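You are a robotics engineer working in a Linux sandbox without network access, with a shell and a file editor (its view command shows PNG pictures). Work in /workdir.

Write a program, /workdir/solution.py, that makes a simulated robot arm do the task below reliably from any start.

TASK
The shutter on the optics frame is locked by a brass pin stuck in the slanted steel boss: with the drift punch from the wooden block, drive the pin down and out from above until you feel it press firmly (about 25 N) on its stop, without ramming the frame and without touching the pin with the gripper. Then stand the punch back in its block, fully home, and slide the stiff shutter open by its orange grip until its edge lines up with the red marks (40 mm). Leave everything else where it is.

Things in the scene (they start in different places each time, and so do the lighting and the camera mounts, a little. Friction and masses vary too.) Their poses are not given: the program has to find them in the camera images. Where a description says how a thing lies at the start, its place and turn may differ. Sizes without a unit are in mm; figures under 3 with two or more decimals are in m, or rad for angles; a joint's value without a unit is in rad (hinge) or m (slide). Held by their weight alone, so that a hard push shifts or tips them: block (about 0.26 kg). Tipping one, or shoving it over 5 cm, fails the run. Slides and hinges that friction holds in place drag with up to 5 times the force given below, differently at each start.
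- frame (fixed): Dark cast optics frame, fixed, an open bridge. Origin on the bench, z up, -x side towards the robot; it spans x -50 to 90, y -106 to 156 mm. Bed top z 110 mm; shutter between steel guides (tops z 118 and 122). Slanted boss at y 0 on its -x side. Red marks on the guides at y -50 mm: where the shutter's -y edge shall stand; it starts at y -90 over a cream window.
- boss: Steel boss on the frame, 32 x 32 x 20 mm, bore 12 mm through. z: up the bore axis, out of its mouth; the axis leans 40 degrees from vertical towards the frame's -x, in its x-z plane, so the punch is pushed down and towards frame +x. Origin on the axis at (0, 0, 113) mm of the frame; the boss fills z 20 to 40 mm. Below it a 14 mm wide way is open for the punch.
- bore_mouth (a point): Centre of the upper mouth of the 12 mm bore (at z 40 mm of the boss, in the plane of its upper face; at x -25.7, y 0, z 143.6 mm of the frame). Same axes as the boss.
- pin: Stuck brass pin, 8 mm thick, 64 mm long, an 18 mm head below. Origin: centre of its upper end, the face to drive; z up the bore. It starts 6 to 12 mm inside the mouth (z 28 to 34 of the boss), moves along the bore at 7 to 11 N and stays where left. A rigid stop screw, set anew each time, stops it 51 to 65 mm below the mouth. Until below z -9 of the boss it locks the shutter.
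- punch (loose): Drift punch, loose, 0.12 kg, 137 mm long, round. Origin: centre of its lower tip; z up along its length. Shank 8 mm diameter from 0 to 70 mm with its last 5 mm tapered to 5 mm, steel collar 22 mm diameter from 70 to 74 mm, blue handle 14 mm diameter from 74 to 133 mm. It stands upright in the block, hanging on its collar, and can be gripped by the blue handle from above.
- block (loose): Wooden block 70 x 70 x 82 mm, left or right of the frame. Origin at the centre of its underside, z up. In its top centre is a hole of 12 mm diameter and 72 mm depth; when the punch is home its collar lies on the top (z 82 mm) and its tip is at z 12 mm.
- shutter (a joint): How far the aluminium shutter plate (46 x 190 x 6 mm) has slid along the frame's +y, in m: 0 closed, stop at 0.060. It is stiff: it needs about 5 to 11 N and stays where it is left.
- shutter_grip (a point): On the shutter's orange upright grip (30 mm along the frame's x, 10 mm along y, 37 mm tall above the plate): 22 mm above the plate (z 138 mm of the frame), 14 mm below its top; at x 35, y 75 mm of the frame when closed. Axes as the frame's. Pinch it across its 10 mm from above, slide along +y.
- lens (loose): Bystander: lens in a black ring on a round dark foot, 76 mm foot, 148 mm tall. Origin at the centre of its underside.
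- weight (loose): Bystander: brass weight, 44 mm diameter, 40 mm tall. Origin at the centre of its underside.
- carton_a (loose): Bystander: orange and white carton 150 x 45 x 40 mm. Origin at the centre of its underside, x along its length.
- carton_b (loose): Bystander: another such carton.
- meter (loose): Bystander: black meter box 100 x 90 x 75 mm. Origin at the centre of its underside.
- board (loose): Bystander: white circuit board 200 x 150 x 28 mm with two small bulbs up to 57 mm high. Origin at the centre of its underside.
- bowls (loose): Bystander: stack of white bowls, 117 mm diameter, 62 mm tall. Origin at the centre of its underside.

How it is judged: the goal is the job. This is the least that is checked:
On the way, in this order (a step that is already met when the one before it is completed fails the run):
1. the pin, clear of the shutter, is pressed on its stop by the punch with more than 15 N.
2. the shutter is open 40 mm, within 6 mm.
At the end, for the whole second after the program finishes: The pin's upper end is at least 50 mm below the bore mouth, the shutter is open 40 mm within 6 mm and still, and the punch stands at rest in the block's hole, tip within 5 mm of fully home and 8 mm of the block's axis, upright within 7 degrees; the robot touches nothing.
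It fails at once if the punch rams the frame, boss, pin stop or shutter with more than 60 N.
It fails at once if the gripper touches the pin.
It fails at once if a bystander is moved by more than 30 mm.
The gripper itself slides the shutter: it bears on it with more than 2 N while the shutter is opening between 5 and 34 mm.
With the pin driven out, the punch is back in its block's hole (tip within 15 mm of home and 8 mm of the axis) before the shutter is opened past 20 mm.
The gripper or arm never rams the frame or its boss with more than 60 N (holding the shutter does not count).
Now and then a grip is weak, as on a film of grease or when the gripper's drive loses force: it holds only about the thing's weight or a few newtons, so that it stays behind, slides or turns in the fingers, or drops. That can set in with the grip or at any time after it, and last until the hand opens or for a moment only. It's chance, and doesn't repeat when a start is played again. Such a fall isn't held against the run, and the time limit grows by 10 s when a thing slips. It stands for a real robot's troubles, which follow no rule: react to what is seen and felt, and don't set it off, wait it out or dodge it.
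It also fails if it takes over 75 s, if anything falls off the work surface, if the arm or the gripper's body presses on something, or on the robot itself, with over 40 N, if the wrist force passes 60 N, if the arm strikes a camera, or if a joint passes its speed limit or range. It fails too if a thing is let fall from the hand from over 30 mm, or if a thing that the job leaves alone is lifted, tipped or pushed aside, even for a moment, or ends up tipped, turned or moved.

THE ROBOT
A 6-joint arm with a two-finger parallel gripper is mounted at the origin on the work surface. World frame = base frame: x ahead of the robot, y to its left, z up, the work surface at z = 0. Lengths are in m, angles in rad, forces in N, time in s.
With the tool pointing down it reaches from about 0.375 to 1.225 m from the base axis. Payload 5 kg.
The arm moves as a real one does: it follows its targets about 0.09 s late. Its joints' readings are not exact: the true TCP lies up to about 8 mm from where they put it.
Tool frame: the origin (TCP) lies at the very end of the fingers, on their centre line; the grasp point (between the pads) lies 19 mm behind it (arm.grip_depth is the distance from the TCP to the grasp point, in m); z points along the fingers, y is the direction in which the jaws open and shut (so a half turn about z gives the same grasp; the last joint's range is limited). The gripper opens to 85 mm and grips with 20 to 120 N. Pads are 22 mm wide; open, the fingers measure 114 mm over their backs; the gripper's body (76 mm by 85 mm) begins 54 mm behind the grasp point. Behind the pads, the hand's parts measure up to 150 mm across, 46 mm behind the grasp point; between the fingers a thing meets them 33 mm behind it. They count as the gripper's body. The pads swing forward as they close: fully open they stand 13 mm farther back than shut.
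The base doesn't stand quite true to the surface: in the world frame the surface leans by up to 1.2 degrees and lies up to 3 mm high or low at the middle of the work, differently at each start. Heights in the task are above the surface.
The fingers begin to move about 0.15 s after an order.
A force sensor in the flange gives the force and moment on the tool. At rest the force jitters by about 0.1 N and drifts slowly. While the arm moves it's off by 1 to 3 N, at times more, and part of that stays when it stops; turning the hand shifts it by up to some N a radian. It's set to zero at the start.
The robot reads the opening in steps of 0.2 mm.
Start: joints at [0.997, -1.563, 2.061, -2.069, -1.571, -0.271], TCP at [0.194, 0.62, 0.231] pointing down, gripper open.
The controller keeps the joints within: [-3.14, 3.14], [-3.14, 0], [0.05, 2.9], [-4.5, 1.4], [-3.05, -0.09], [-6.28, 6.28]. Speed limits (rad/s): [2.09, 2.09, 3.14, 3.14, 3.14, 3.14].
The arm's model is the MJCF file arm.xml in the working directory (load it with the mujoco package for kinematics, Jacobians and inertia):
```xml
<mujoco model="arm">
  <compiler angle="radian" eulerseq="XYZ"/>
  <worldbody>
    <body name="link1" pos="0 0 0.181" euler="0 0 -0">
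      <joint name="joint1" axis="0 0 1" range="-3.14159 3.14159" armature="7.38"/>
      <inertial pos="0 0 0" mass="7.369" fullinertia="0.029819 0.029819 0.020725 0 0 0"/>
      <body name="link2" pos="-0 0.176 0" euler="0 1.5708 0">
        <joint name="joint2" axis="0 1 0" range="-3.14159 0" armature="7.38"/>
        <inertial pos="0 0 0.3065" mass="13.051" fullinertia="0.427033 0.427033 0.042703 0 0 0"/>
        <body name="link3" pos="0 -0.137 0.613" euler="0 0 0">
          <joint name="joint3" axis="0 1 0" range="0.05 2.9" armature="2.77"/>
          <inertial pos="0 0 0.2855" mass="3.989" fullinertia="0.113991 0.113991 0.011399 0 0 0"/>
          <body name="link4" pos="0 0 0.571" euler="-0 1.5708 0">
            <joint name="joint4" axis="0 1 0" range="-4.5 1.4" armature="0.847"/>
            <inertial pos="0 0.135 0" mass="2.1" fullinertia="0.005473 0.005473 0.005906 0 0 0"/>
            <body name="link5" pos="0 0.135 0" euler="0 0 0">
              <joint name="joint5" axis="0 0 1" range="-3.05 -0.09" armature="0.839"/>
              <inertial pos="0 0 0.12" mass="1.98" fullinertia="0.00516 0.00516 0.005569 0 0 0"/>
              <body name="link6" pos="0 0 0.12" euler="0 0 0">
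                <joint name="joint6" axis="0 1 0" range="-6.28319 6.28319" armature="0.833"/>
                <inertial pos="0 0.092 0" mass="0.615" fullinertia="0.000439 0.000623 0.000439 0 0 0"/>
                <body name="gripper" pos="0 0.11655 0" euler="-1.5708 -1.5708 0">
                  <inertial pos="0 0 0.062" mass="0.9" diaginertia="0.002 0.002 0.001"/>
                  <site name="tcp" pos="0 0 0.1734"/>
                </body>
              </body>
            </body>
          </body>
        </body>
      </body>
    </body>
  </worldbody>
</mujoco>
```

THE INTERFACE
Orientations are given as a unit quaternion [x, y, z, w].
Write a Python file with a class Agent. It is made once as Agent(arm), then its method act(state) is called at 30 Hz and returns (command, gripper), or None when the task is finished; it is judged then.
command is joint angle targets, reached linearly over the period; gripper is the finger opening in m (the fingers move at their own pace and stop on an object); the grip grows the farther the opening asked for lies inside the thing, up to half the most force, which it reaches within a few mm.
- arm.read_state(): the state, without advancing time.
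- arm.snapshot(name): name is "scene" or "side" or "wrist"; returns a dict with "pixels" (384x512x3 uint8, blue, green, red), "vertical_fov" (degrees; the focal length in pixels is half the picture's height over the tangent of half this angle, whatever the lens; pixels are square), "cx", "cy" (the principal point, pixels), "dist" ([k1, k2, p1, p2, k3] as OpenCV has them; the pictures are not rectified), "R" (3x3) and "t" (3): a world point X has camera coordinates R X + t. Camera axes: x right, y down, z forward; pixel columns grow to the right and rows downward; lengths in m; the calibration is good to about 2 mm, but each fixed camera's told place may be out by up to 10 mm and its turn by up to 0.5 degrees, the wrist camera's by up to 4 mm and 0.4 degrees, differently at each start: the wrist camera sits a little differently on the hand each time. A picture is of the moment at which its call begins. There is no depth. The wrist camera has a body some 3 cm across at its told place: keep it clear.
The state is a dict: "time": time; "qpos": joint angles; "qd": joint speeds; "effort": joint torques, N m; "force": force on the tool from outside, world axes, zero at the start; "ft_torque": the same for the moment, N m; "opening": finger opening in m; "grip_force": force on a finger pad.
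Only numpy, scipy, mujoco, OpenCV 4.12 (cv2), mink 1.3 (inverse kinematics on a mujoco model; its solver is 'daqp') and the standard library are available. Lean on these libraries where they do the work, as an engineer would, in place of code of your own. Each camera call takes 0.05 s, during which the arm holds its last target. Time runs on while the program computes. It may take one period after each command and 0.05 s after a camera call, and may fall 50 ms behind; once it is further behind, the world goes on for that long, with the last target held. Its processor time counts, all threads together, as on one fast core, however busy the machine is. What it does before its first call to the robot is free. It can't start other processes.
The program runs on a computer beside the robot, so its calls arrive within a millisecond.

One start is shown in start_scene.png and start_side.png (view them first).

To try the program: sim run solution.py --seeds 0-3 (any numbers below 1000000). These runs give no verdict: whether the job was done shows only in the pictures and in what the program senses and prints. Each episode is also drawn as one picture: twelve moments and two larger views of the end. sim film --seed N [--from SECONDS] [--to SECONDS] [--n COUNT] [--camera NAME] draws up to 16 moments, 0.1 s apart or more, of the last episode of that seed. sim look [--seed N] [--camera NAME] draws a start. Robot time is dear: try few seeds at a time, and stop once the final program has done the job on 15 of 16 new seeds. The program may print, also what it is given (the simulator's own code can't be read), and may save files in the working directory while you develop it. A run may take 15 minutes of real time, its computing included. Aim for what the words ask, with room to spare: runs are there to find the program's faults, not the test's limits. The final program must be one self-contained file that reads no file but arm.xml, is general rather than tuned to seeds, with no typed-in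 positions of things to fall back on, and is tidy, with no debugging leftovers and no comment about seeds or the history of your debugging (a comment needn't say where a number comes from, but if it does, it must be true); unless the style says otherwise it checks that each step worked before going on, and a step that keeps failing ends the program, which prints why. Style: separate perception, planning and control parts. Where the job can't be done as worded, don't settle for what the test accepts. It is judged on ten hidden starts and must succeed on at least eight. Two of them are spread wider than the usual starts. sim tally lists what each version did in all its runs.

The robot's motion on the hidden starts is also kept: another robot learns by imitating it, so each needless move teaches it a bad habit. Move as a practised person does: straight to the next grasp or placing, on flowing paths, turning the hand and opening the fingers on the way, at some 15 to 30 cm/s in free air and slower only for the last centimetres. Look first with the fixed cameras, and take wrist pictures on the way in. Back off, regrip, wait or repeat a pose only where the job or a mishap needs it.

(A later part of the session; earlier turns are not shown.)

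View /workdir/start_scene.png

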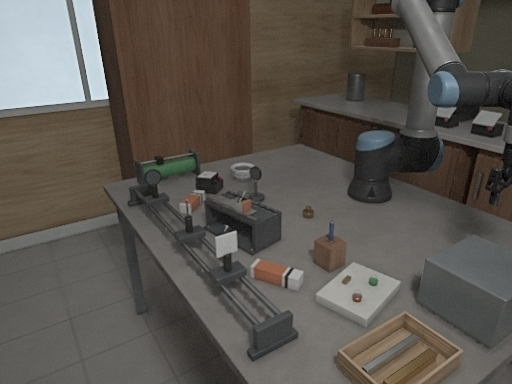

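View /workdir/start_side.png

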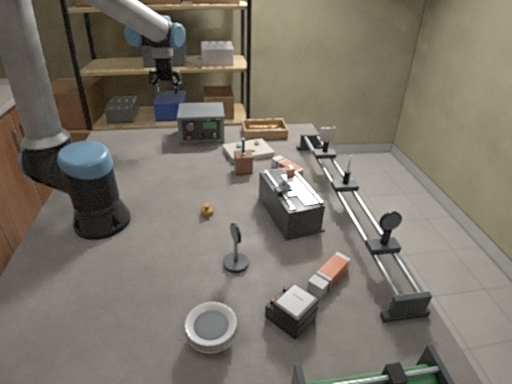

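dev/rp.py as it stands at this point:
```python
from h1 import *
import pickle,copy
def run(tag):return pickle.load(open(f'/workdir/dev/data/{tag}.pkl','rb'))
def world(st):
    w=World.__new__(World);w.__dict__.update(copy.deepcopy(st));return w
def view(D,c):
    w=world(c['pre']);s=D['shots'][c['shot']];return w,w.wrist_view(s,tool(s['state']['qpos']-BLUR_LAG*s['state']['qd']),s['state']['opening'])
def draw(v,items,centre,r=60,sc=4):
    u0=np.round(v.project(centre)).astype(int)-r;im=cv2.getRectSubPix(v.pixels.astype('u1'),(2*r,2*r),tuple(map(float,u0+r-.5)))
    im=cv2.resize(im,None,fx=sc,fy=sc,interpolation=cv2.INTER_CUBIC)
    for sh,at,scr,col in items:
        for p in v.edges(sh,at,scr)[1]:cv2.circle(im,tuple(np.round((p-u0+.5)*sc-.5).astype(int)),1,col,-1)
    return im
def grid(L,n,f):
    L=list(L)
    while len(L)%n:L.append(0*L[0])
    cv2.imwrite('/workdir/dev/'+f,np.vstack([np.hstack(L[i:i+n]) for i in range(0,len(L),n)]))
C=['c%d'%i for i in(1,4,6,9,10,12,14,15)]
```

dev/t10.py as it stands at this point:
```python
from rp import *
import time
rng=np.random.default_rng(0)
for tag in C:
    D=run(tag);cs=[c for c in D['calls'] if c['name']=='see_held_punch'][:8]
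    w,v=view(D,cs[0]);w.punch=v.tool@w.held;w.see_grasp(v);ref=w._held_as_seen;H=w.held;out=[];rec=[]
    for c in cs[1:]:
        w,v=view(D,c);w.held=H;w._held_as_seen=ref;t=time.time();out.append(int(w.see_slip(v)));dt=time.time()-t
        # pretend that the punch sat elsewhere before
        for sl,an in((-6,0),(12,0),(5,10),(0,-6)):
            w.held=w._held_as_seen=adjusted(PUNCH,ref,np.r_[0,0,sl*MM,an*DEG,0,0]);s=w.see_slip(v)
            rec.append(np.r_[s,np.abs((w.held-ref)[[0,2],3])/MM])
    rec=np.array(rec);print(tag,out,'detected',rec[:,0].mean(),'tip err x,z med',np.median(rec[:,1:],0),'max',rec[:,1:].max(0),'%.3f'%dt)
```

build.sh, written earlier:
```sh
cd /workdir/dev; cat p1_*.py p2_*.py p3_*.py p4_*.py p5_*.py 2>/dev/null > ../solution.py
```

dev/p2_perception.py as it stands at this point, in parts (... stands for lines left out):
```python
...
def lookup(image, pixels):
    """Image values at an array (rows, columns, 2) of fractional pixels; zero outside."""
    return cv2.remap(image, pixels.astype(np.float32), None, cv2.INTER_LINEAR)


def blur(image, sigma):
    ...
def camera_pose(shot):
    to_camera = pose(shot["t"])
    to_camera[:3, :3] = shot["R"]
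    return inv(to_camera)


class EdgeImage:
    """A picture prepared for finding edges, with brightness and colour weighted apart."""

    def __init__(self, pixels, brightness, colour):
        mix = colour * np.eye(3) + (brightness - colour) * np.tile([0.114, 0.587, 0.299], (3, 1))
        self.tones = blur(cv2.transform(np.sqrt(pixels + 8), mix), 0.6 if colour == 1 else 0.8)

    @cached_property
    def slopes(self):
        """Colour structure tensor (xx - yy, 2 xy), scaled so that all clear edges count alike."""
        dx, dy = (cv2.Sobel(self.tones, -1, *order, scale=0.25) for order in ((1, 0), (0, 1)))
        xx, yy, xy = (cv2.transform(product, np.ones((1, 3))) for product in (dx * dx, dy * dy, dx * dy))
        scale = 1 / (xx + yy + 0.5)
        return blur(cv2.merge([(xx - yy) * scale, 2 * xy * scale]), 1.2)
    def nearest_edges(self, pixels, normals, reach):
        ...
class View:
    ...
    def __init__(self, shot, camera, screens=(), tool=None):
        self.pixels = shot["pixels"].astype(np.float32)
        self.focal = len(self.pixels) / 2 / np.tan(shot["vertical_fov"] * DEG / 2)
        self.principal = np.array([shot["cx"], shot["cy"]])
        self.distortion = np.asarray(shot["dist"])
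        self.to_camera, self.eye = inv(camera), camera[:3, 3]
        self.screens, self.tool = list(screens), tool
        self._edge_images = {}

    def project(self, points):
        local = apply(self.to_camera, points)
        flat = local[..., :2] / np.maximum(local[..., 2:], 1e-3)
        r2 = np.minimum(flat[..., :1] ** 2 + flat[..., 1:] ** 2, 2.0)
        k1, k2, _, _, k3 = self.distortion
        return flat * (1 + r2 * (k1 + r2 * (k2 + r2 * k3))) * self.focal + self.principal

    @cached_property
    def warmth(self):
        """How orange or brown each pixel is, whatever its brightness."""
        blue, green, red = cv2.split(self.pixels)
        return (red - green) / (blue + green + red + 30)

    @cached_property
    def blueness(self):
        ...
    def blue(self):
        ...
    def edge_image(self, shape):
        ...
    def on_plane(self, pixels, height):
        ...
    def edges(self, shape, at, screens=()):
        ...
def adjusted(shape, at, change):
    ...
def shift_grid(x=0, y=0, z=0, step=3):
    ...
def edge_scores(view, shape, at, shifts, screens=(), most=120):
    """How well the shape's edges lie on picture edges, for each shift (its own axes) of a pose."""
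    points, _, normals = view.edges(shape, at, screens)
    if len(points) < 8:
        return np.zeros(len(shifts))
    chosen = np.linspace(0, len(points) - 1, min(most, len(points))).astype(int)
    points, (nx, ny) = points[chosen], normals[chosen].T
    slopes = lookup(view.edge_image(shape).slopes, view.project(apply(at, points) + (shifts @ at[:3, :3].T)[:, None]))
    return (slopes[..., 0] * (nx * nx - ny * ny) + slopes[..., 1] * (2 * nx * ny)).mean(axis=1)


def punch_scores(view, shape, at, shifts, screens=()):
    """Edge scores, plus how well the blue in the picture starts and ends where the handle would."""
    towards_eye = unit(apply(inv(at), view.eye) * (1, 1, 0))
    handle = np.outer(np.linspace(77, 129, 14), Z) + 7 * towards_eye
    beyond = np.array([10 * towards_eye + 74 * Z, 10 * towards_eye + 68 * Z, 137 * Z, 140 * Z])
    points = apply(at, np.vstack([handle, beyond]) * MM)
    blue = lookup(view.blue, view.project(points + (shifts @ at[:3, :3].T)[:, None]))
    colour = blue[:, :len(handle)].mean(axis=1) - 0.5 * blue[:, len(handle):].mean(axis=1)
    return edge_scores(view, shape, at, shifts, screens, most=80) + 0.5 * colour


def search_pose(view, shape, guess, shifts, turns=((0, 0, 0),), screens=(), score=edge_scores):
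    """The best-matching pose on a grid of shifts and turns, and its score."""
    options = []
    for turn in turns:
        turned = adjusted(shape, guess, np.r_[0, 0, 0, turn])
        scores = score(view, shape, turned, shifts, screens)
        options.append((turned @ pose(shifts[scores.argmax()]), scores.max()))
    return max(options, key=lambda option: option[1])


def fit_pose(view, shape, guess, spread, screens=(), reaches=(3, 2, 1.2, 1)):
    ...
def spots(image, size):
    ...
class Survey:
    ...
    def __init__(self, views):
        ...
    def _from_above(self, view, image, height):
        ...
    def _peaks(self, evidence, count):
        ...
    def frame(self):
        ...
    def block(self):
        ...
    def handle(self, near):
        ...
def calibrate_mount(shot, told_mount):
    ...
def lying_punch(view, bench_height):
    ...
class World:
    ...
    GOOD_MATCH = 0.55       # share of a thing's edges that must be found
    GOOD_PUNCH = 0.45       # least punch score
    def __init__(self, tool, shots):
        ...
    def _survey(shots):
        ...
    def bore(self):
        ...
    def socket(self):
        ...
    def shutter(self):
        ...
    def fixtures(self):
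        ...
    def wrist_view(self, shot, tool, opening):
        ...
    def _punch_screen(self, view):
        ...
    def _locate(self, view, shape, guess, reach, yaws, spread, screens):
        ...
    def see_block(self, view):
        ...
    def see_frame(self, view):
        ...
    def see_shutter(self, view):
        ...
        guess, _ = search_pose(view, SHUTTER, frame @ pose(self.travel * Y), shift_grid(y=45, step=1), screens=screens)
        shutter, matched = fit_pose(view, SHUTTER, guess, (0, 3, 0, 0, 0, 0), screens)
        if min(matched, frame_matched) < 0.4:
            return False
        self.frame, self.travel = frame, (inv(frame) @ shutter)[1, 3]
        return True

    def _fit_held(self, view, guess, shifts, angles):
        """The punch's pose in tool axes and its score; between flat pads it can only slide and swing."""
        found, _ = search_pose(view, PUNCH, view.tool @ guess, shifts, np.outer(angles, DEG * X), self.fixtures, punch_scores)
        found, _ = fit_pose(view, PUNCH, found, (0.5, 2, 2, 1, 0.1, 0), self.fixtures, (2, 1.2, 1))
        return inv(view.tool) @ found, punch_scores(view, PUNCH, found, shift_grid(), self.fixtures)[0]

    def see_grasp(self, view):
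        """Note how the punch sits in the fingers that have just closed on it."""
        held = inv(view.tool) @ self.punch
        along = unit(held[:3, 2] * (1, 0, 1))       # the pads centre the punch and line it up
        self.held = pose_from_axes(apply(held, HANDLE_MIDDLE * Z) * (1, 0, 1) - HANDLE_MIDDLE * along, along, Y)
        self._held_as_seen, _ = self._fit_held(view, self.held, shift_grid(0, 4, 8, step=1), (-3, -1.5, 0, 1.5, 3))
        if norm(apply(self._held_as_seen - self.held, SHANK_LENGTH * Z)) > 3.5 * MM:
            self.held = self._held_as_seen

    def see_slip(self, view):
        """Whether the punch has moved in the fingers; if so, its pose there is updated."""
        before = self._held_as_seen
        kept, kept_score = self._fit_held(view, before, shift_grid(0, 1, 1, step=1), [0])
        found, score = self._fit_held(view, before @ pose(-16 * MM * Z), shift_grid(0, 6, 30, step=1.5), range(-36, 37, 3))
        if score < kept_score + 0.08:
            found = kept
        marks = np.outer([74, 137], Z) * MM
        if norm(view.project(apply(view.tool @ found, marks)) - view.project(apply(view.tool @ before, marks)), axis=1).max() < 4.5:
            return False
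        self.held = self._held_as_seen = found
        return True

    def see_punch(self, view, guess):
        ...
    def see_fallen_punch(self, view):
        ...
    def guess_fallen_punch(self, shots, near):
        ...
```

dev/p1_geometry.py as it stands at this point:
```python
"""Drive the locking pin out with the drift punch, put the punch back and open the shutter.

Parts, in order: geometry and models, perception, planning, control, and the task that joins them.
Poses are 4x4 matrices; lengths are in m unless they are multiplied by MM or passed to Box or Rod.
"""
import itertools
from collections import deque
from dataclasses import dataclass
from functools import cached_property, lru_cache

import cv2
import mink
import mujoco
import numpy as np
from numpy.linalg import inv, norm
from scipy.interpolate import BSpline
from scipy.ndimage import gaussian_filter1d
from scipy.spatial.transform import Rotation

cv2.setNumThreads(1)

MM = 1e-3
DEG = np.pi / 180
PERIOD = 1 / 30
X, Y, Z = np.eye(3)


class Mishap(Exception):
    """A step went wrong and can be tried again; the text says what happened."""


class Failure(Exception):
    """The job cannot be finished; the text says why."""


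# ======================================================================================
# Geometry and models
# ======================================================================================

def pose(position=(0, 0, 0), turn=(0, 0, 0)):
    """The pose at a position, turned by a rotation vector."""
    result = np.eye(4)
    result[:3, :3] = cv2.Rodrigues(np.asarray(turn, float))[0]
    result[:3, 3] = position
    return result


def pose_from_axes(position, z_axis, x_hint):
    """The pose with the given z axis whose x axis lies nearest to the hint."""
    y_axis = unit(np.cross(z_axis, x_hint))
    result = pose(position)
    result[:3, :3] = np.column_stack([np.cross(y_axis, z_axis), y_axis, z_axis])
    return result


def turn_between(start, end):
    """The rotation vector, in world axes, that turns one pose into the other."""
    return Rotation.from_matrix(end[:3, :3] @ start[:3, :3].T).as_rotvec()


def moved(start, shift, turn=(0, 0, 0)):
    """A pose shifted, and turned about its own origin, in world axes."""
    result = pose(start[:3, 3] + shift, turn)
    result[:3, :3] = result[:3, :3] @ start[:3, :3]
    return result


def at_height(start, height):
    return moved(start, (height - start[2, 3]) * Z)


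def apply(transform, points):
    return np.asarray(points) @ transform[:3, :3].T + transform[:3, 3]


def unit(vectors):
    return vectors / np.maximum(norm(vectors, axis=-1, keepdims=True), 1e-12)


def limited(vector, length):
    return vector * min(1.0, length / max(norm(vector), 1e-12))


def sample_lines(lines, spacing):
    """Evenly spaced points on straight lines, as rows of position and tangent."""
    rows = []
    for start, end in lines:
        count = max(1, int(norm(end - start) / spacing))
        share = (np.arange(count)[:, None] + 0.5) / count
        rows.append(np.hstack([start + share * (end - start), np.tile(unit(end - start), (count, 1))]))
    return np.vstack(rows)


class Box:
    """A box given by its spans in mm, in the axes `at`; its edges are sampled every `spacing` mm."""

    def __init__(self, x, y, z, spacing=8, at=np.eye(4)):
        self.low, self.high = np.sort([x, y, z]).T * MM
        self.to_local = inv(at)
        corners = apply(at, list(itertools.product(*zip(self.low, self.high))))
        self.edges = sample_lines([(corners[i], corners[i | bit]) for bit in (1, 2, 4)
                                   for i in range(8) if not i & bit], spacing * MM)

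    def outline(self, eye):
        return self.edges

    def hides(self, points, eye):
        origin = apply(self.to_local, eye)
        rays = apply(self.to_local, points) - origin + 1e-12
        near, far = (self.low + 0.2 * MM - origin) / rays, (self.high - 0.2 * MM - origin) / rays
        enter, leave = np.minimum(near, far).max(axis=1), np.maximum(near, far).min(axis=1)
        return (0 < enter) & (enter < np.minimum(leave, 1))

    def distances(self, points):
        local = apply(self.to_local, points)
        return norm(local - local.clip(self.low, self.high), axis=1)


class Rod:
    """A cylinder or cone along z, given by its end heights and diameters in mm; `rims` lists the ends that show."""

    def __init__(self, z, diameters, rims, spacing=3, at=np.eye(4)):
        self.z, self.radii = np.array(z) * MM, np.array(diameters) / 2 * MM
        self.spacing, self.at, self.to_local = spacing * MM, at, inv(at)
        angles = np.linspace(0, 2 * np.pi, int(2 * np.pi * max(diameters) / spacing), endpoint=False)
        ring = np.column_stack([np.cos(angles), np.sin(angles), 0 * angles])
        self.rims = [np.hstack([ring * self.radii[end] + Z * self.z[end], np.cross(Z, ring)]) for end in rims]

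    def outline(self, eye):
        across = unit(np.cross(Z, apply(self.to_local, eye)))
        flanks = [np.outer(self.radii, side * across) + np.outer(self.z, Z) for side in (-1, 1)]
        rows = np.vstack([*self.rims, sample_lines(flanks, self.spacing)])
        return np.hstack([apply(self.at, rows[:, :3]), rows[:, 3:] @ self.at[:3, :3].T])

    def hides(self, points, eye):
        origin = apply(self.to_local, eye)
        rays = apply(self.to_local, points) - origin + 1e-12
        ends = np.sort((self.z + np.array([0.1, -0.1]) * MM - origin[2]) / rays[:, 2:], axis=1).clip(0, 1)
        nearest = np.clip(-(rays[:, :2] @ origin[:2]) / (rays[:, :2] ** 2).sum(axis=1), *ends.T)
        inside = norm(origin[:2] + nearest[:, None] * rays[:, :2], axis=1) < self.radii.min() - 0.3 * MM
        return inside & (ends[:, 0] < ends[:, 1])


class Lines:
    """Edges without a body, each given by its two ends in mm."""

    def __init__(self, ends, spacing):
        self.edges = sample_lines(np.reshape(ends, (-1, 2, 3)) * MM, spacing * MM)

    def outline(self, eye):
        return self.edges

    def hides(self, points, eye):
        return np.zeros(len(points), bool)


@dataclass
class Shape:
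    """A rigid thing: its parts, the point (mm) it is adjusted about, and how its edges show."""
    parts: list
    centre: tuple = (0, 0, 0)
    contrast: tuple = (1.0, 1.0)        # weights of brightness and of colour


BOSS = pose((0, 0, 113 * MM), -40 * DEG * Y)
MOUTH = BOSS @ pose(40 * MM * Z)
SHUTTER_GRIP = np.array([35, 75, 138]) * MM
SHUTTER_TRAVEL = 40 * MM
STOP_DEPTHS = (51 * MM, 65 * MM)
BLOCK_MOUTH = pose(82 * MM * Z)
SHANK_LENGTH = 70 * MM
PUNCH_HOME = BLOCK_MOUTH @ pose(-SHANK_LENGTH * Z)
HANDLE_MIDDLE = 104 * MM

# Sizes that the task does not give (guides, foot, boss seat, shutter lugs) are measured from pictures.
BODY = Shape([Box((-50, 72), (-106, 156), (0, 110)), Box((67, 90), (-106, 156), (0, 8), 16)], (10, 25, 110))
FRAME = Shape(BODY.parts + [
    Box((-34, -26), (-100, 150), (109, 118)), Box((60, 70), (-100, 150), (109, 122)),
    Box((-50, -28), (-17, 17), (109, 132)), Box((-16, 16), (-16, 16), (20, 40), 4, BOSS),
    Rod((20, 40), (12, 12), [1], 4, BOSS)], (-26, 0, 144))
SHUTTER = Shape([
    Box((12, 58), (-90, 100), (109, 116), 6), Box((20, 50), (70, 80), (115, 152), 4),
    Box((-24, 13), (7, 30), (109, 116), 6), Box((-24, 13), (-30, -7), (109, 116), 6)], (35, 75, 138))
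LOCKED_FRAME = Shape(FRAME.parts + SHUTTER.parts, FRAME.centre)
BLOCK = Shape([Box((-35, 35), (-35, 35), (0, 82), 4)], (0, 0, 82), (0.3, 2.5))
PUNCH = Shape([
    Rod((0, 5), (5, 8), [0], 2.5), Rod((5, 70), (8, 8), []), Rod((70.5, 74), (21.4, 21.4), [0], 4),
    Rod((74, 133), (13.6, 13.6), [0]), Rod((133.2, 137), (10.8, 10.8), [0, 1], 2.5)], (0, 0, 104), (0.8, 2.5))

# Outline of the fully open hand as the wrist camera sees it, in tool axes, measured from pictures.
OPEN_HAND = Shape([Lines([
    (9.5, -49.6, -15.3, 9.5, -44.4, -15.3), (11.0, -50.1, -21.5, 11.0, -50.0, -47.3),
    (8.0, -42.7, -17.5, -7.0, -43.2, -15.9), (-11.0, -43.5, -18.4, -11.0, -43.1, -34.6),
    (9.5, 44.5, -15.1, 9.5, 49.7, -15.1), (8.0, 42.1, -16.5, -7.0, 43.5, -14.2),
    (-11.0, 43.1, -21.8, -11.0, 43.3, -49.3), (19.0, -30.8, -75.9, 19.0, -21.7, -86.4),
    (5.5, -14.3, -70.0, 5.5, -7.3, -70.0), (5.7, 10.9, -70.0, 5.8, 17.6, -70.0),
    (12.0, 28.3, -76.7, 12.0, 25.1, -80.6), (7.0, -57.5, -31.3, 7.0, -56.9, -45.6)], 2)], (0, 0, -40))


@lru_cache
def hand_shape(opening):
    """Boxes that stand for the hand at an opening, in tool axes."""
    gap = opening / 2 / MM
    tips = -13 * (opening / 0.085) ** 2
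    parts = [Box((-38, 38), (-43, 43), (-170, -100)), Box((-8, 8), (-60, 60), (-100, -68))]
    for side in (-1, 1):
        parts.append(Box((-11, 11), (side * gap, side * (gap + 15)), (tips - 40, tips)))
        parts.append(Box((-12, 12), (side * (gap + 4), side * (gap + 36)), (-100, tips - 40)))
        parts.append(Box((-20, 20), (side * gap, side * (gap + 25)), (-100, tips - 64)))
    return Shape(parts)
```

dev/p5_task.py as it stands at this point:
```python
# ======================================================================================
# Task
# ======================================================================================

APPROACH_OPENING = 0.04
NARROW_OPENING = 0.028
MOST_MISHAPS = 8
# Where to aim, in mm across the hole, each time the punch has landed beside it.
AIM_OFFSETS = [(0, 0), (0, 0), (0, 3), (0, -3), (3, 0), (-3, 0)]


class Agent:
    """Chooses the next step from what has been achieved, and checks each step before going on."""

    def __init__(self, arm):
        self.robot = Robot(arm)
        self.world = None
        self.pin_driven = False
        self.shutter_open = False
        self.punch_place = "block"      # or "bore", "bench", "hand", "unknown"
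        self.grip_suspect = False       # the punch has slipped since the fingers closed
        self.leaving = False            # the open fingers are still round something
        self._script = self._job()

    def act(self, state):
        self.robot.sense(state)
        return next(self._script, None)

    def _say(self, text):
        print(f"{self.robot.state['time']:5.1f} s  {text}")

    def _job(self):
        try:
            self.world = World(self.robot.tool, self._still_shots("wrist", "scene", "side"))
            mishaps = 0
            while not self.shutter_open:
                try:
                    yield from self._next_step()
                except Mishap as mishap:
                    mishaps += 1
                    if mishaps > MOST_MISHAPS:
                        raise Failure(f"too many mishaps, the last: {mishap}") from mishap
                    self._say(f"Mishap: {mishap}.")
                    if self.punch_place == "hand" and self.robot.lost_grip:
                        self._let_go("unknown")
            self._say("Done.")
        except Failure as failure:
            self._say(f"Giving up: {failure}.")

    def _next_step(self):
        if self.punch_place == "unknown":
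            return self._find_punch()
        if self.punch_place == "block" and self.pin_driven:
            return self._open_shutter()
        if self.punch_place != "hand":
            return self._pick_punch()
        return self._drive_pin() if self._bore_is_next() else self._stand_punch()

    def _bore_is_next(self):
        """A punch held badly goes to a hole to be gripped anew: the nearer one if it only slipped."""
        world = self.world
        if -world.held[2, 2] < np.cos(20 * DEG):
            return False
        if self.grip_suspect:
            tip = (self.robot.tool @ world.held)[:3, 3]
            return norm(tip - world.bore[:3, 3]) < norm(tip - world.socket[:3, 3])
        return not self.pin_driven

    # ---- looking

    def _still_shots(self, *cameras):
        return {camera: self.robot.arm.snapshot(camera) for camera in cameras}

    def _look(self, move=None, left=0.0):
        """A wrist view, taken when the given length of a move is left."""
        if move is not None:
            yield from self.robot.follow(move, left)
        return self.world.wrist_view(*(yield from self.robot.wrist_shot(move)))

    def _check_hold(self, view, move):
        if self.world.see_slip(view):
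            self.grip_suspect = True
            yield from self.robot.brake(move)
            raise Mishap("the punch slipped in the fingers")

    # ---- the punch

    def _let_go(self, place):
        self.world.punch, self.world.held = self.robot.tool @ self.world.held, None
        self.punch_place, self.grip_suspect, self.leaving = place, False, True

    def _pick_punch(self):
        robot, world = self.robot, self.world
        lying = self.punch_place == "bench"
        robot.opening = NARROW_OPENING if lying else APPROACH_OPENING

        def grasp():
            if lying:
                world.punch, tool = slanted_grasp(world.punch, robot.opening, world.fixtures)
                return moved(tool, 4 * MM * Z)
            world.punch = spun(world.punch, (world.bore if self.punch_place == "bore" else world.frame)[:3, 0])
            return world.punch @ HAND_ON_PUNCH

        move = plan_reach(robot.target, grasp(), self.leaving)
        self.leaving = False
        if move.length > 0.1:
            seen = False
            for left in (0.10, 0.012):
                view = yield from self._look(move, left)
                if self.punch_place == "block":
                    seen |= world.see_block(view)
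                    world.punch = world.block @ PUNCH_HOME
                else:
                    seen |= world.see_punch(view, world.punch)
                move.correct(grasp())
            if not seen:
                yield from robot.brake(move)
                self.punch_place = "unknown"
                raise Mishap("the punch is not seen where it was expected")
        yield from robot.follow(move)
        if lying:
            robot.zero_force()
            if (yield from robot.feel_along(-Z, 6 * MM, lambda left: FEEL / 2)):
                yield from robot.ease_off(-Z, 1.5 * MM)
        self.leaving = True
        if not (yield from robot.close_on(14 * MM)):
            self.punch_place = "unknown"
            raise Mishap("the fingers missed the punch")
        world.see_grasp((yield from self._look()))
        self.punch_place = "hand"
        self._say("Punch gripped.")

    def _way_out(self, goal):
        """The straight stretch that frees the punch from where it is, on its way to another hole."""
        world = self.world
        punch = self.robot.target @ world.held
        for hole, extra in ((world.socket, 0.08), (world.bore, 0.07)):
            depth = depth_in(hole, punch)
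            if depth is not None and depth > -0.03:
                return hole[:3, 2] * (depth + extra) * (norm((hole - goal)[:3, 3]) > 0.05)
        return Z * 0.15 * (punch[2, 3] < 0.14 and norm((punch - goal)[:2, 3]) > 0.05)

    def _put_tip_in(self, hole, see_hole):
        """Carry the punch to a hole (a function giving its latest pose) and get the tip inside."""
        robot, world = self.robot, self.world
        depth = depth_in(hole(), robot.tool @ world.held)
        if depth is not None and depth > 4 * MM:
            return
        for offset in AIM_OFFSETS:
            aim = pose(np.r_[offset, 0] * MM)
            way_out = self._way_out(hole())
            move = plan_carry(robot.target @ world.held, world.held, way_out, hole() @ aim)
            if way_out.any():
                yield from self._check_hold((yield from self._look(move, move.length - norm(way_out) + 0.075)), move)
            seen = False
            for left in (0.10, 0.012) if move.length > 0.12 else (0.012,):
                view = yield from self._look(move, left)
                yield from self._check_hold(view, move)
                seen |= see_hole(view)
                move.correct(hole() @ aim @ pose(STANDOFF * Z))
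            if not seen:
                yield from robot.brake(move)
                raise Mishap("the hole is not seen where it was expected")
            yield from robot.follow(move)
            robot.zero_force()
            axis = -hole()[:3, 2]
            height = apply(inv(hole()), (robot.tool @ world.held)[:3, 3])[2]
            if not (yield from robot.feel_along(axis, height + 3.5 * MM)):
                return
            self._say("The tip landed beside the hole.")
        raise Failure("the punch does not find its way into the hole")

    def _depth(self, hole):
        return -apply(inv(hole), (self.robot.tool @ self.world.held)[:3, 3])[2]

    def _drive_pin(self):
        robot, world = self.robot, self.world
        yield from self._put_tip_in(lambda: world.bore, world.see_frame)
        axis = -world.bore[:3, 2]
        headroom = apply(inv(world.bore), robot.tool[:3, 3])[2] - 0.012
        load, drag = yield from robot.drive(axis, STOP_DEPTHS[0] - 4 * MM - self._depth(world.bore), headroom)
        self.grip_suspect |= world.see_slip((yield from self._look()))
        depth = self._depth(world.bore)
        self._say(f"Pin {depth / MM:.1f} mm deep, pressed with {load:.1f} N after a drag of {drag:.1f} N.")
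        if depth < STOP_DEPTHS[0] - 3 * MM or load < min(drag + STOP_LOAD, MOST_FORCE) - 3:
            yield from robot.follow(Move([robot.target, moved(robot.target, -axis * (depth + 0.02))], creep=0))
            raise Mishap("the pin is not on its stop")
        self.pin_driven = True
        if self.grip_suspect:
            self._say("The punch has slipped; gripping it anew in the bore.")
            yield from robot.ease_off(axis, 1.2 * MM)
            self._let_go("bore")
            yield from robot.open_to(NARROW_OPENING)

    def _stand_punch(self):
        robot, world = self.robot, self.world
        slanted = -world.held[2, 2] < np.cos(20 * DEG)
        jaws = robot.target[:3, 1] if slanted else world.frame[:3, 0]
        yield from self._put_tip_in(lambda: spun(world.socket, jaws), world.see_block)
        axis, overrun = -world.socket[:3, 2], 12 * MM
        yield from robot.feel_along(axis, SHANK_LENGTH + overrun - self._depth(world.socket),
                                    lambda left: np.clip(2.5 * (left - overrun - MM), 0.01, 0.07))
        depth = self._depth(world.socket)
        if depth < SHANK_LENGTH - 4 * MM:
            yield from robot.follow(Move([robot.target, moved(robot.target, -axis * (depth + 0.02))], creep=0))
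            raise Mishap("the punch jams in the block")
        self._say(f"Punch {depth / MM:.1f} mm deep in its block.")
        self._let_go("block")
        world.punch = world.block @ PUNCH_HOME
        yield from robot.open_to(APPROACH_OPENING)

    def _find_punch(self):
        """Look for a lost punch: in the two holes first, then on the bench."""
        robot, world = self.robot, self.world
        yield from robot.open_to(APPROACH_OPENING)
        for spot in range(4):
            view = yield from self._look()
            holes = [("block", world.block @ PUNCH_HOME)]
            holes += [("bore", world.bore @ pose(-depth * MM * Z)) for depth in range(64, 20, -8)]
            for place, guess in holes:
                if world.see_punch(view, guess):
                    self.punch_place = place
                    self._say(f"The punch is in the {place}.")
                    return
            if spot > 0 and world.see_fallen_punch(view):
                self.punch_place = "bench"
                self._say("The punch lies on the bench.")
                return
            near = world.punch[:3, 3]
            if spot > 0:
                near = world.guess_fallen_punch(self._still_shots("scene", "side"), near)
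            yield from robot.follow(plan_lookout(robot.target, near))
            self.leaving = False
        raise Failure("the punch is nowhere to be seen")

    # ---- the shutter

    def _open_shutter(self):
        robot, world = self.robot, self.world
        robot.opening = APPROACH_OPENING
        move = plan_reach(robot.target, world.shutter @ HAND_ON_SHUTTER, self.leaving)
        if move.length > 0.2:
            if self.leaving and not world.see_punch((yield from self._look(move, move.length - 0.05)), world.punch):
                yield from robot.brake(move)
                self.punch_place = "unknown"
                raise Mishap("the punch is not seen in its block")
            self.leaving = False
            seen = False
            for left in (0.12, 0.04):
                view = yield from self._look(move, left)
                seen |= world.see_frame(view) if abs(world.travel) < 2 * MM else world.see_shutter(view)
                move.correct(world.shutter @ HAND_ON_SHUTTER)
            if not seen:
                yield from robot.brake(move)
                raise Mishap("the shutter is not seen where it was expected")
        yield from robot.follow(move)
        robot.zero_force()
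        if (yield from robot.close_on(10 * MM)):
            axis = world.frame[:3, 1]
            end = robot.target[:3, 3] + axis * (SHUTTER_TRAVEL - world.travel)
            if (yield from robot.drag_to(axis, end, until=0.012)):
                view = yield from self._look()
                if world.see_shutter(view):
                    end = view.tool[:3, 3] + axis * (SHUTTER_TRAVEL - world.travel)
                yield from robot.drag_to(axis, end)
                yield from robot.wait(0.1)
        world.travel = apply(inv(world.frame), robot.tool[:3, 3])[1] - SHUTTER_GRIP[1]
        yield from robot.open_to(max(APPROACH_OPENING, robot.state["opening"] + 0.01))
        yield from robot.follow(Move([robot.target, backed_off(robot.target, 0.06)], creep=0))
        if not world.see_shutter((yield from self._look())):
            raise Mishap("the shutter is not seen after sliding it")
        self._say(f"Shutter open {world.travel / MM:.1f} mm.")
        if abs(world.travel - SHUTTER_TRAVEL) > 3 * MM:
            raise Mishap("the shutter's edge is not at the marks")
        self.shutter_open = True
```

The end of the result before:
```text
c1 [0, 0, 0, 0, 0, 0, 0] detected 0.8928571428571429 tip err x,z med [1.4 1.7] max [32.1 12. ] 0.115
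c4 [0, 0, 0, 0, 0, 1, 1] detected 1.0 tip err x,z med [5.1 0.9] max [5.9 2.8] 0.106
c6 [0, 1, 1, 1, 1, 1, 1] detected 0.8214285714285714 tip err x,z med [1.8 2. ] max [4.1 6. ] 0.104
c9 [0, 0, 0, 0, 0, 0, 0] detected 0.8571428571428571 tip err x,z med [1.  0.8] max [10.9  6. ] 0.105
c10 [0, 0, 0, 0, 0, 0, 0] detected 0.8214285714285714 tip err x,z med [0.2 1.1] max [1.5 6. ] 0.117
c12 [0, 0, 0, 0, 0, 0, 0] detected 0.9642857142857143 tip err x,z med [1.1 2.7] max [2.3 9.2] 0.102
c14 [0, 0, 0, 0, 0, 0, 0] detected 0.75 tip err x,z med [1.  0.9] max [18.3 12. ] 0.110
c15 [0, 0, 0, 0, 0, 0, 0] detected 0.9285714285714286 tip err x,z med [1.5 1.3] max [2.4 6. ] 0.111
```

```bash
cd /workdir/dev; cat > t11.py <<'E'
from rp import *
O=[]
for tag in('c4','c6','c14'):
    D=run(tag);cs=[c for c in D['calls'] if c['name']=='see_held_punch'][:8]
    w,v=view(D,cs[0]);w.punch=v.tool@w.held;w.see_grasp(v);ref=w._held_as_seen
    for c in cs:
        w,v=view(D,c);O.append(draw(v,[(PUNCH,v.tool@ref,w.fixtures,(0,255,0))],apply(v.tool@w.held,[0,0,.095]),70,4)[:,160:400])
    print([(round(l['time'],1),round(l['grip_force'],1),round(l['opening']*1000,1)) for l in D['log'][90:450:14]])
grid(O,8,'a.png')
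E
python t11.py
```

View /workdir/dev/a.png

```text
[(3.5, 58.4, 12.6), (4.0, 58.4, 12.6), (4.5, 58.3, 12.6), (4.9, 58.4, 12.6), (5.5, 58.4, 12.6), (6.0, 58.4, 12.6), (6.4, 58.4, 12.6), (6.9, 59.3, 12.6), (7.4, 59.3, 12.6), (7.8, 59.3, 12.6), (8.3, 59.3, 12.6), (8.8, 61.9, 12.6), (9.3, 58.4, 12.6), (9.8, 58.4, 12.6), (10.3, 58.4, 12.6), (10.7, 58.4, 12.6), (11.2, 58.4, 12.6), (11.8, 58.4, 12.6), (12.2, 58.4, 12.6), (12.7, 58.4, 12.6), (13.2, 58.4, 12.6), (13.6, 58.4, 12.6), (14.1, 0.0, 23.3), (14.6, 0.0, 40.1), (15.1, 0.0, 40.1), (15.6, 0.0, 40.1)]
[(3.5, 0.0, 24.2), (4.0, 58.4, 12.6), (4.5, 58.4, 12.6), (5.0, 18.6, 13.5), (5.4, 58.4, 12.6), (6.0, 58.6, 12.6), (6.5, 58.6, 12.6), (6.9, 58.6, 12.6), (7.4, 58.6, 12.6), (7.9, 59.5, 12.6), (8.3, 59.5, 12.6), (8.8, 59.5, 12.6), (9.3, 59.5, 12.6), (9.7, 59.5, 12.6), (10.2, 59.5, 12.6), (10.7, 61.6, 12.6), (11.2, 58.8, 12.6), (11.7, 58.6, 12.6), (12.2, 58.6, 12.6), (12.6, 58.6, 12.6), (13.1, 58.6, 12.6), (13.7, 58.6, 12.6), (14.1, 58.6, 12.6), (14.6, 58.6, 12.6), (15.1, 58.6, 12.6), (15.5, 58.6, 12.6)]
[(3.5, 58.3, 12.6), (4.0, 58.4, 12.6), (4.5, 58.4, 12.6), (5.0, 58.4, 12.6), (5.4, 58.4, 12.6), (6.0, 58.4, 12.6), (6.5, 58.4, 12.6), (6.9, 58.4, 12.6), (7.4, 59.3, 12.6), (7.9, 59.3, 12.6), (8.3, 59.3, 12.6), (8.8, 59.3, 12.6), (9.3, 59.3, 12.6), (9.7, 59.3, 12.6), (10.2, 59.3, 12.6), (10.7, 59.3, 12.6), (11.1, 62.0, 12.6), (11.6, 58.6, 12.6), (12.2, 58.6, 12.6), (12.6, 58.6, 12.6), (13.1, 58.5, 12.6), (13.6, 58.4, 12.6), (14.1, 58.4, 12.6), (14.6, 58.4, 12.6), (15.1, 58.4, 12.6), (15.5, 58.4, 12.6)]
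```

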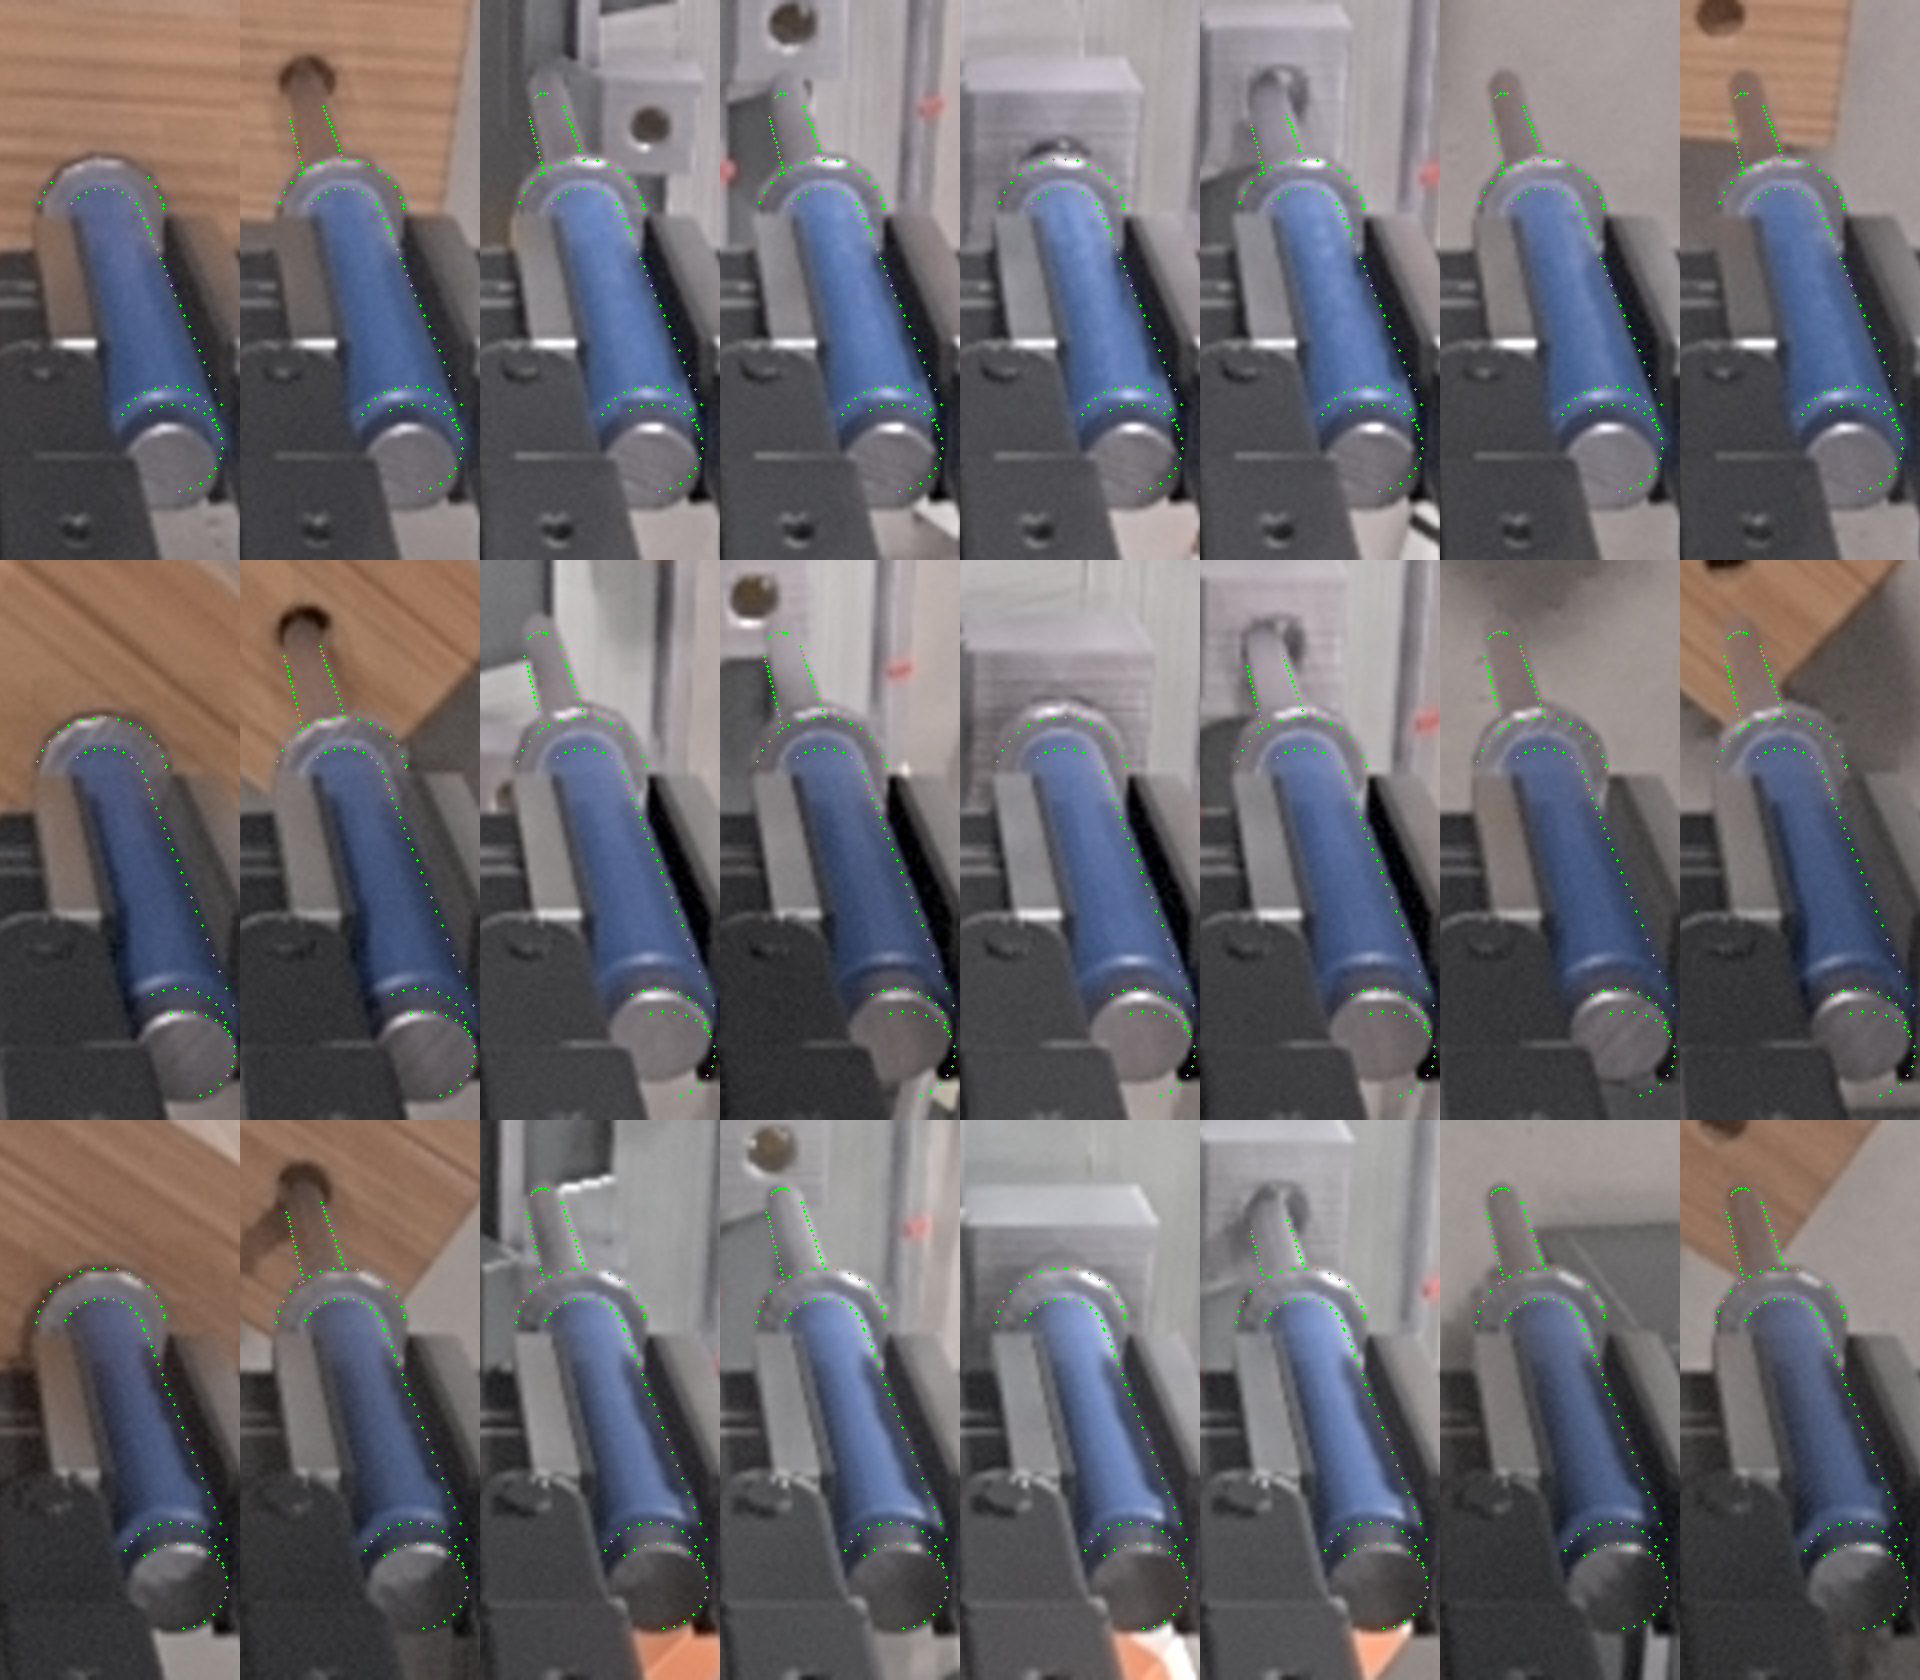

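```bash
cd /workdir/dev; python - <<'E'
s=open('p2_perception.py').read()
a=s.index('    def project(self');b=s.index('    @cached_property\n    def warmth')
s=s[:a]+'''    def project(self, points, shifts=None):
        """Pixels of world points; with world shifts, one row of pixels for each shift."""
        local = np.moveaxis(apply(self.to_camera, points), -1, 0).astype(np.float32, order="C")
        if shifts is not None:
            local = local[:, None] + (self.to_camera[:3, :3] @ shifts.T).astype(np.float32)[..., None]
        x, y = local[:2] / np.maximum(local[2], 1e-3)
        r2 = np.minimum(x * x + y * y, 2.0)
        k1, k2, _, _, k3 = self.distortion.tolist()
        scale = self.focal * (1 + r2 * (k1 + r2 * (k2 + r2 * k3)))
        return np.stack([x * scale + self.principal[0], y * scale + self.principal[1]], axis=-1)

'''+s[b:]
s=s.replace('self.focal = len(self.pixels) / 2 / np.tan(shot["vertical_fov"] * DEG / 2)','self.focal = float(len(self.pixels) / 2 / np.tan(shot["vertical_fov"] * DEG / 2))').replace('np.array([shot["cx"], shot["cy"]])','float(shot["cx"]), float(shot["cy"])')
s=s.replace("view.project(apply(at, points) + (shifts @ at[:3, :3].T)[:, None])","view.project(apply(at, points), shifts @ at[:3, :3].T)")
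s=s.replace("pixels.astype(np.float32), None, cv2.INTER_LINEAR","np.asarray(pixels, np.float32), None, cv2.INTER_LINEAR")
s=s.replace("    return (slopes[..., 0] * (nx * nx - ny * ny) + slopes[..., 1] * (2 * nx * ny)).mean(axis=1)","    return np.einsum(\"spk,pk->s\", slopes, np.column_stack([nx * nx - ny * ny, 2 * nx * ny])) / len(points)")
a=s.index('    towards_eye =');b=s.index('def search_pose')
s=s[:a]+'''    radius, height, weight = HANDLE_COLOURS.T
    points = np.outer(radius, unit(apply(inv(at), view.eye) * (1, 1, 0))) + np.outer(height, Z)
    blue = lookup(view.blue, view.project(apply(at, points * MM), shifts @ at[:3, :3].T))
    return edge_scores(view, shape, at, shifts, screens, most=90) + blue @ weight


'''+s[b:]
s=s.replace("shift_grid(0, 4, 8, step=1), (-3, -1.5, 0, 1.5, 3))","shift_grid(0, 2, 8, step=1), [0], 0.3)")
s=s.replace("def _fit_held(self, view, guess, shifts, angles):","def _fit_held(self, view, guess, shifts, angles, swing):").replace("(0.5, 2, 2, 1, 0.1, 0), self.fixtures, (2, 1.2, 1))","(0.5, 1, 1.5, swing, 0.1, 0), self.fixtures, (1.5, 1))")
a=s.index('        kept, kept_score');b=s.index('        self.held = self._held_as_seen = found')
s=s[:a]+'''        _, kept_score = self._fit_held(view, before, shift_grid(0, 1, 1, step=1), [0], 0.3)
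        found, _ = self._fit_held(view, before @ pose(-16 * MM * Z), shift_grid(0, 6, 30, step=1.5), range(-36, 37, 4), 2)
        found, score = self._fit_held(view, found, shift_grid(0, 2, 4, step=1), (-2, 0, 2), 1)
        marks = np.outer([0, 74, 137], Z) * MM
        pixels = [view.project(apply(view.tool @ at, marks)) for at in (before, found)]
        if score < kept_score + 0.08 or norm(pixels[1] - pixels[0], axis=1).max() < 6.5:
            return False
'''+s[b:]
open('p2_perception.py','w').write(s)
s=open('p1_geometry.py').read()
s=s.replace("(13.6, 13.6), [0])","(13.6, 13.6), [0, 1], 4)")
s=s.replace('''# Outline of the fully''','''# Points on the camera's side of the punch (radius and height in mm) and what blue there counts for.
HANDLE_COLOURS = np.array([(7, height, 0.04) for height in range(82, 128, 9)] + [
    (7, 76, 0.08), (7, 130, 0.08), (6.5, 133, 0.1), (9.5, 74, -0.12), (4, 137, -0.15), (0, 137, -0.08), (0, 142, -0.08)])

# Outline of the fully''')
open('p1_geometry.py','w').write(s)
E
sed -i 's/STOP_DEPTHS\[0\] - 3 \* MM or/STOP_DEPTHS[0] - 6 * MM or/' p5_task.py; sh build.sh; python t10.py
```

```text
c1 [0, 0, 0, 0, 0, 0, 0] detected 1.0 tip err x,z med [1.  0.9] max [12.4  4.7] 0.074
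c4 [0, 0, 0, 0, 0, 0, 0] detected 1.0 tip err x,z med [1.  0.9] max [3.  2.9] 0.070
c6 [0, 0, 0, 0, 0, 0, 0] detected 0.7857142857142857 tip err x,z med [0.6 3.5] max [2.9 6. ] 0.074
c9 [0, 0, 0, 0, 0, 0, 0] detected 0.75 tip err x,z med [0.6 1.4] max [4.5 6. ] 0.071
c10 [0, 0, 0, 0, 0, 0, 0] detected 1.0 tip err x,z med [0.4 1.1] max [1. 2.] 0.071
c12 [0, 0, 0, 0, 0, 0, 0] detected 1.0 tip err x,z med [0.5 2.8] max [3.2 4.5] 0.070
c14 [0, 0, 0, 0, 0, 0, 0] detected 1.0 tip err x,z med [0.7 1.2] max [2.3 2.5] 0.076
c15 [0, 0, 0, 0, 0, 0, 0] detected 0.9285714285714286 tip err x,z med [0.6 0.7] max [1.3 6. ] 0.076
```

```bash
cd /workdir/dev; OPENBLAS_NUM_THREADS=1 python -m cProfile -s tottime t10.py | head -40
```

```text
c1 [0, 0, 0, 0, 0, 0, 0] detected 1.0 tip err x,z med [1.  0.9] max [12.4  4.7] 0.091
c4 [0, 0, 0, 0, 0, 0, 0] detected 1.0 tip err x,z med [1.  0.9] max [3.  2.9] 0.107
c6 [0, 0, 0, 0, 0, 0, 0] detected 0.7857142857142857 tip err x,z med [0.6 3.5] max [2.9 6. ] 0.096
c9 [0, 0, 0, 0, 0, 0, 0] detected 0.75 tip err x,z med [0.6 1.4] max [4.5 6. ] 0.091
c10 [0, 0, 0, 0, 0, 0, 0] detected 1.0 tip err x,z med [0.4 1.1] max [1. 2.] 0.099
c12 [0, 0, 0, 0, 0, 0, 0] detected 1.0 tip err x,z med [0.5 2.8] max [3.2 4.5] 0.100
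c14 [0, 0, 0, 0, 0, 0, 0] detected 1.0 tip err x,z med [0.7 1.2] max [2.3 2.5] 0.096
c15 [0, 0, 0, 0, 0, 0, 0] detected 0.9285714285714286 tip err x,z med [0.6 0.7] max [1.3 6. ] 0.094
         19183343 function calls (19164211 primitive calls) in 27.308 seconds

   Ordered by: internal time

   ncalls  tottime  percall  cumtime  percall filename:lineno(function)
   673732    2.836    0.000    2.836    0.000 {method 'reduce' of 'numpy.ufunc' objects}
   648779    2.391    0.000    2.467    0.000 solution.py:72(apply)
   154736    2.373    0.000    5.532    0.000 solution.py:107(hides)
    38224    1.712    0.000    2.853    0.000 solution.py:279(project)
    48864    1.475    0.000    3.474    0.000 solution.py:135(hides)
    19680    1.231    0.000    1.231    0.000 {remap}
    40748    1.043    0.000    3.391    0.000 solution.py:84(sample_lines)
     8144    0.913    0.000   19.912    0.002 solution.py:318(edges)
   286795    0.908    0.000    1.731    0.000 _linalg.py:2623(norm)
   331114    0.648    0.000    1.013    0.000 numeric.py:1420(normalize_axis_tuple)
    42443    0.620    0.000    1.951    0.000 numeric.py:1556(cross)
    40720    0.592    0.000    7.464    0.000 solution.py:129(outline)
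   165553    0.462    0.000    1.666    0.000 numeric.py:1482(moveaxis)
   178600    0.428    0.000    0.555    0.000 numeric.py:910(outer)
   137954    0.388    0.000    1.155    0.000 solution.py:76(unit)
    57113    0.368    0.000    0.809    0.000 _linalg.py:557(inv)
    39920    0.358    0.000    0.386    0.000 shape_base.py:380(stack)
    48891    0.343    0.000    0.343    0.000 {method 'sort' of 'numpy.ndarray' objects}
   124199    0.320    0.000    0.625    0.000 shape_base.py:295(hstack)
    81840    0.301    0.000    0.546    0.000 _shape_base_impl.py:1211(tile)
     7296    0.230    0.000   21.042    0.003 solution.py:347(edge_scores)
    89612    0.225    0.000    0.456    0.000 shape_base.py:220(vstack)
     7296    0.204    0.000    0.204    0.000 {built-in method numpy._core._multiarray_umath.c_einsum}
  1495819    0.202    0.000    0.202    0.000 {built-in method numpy.asarray}
    97792    0.201    0.000    0.201    0.000 _methods.py:98(_clip)
1687059/1685749    0.187    0.000    0.187    0.000 {built-in method builtins.len}
      848    0.186    0.000    3.271    0.004 solution.py:376(fit_pose)
```

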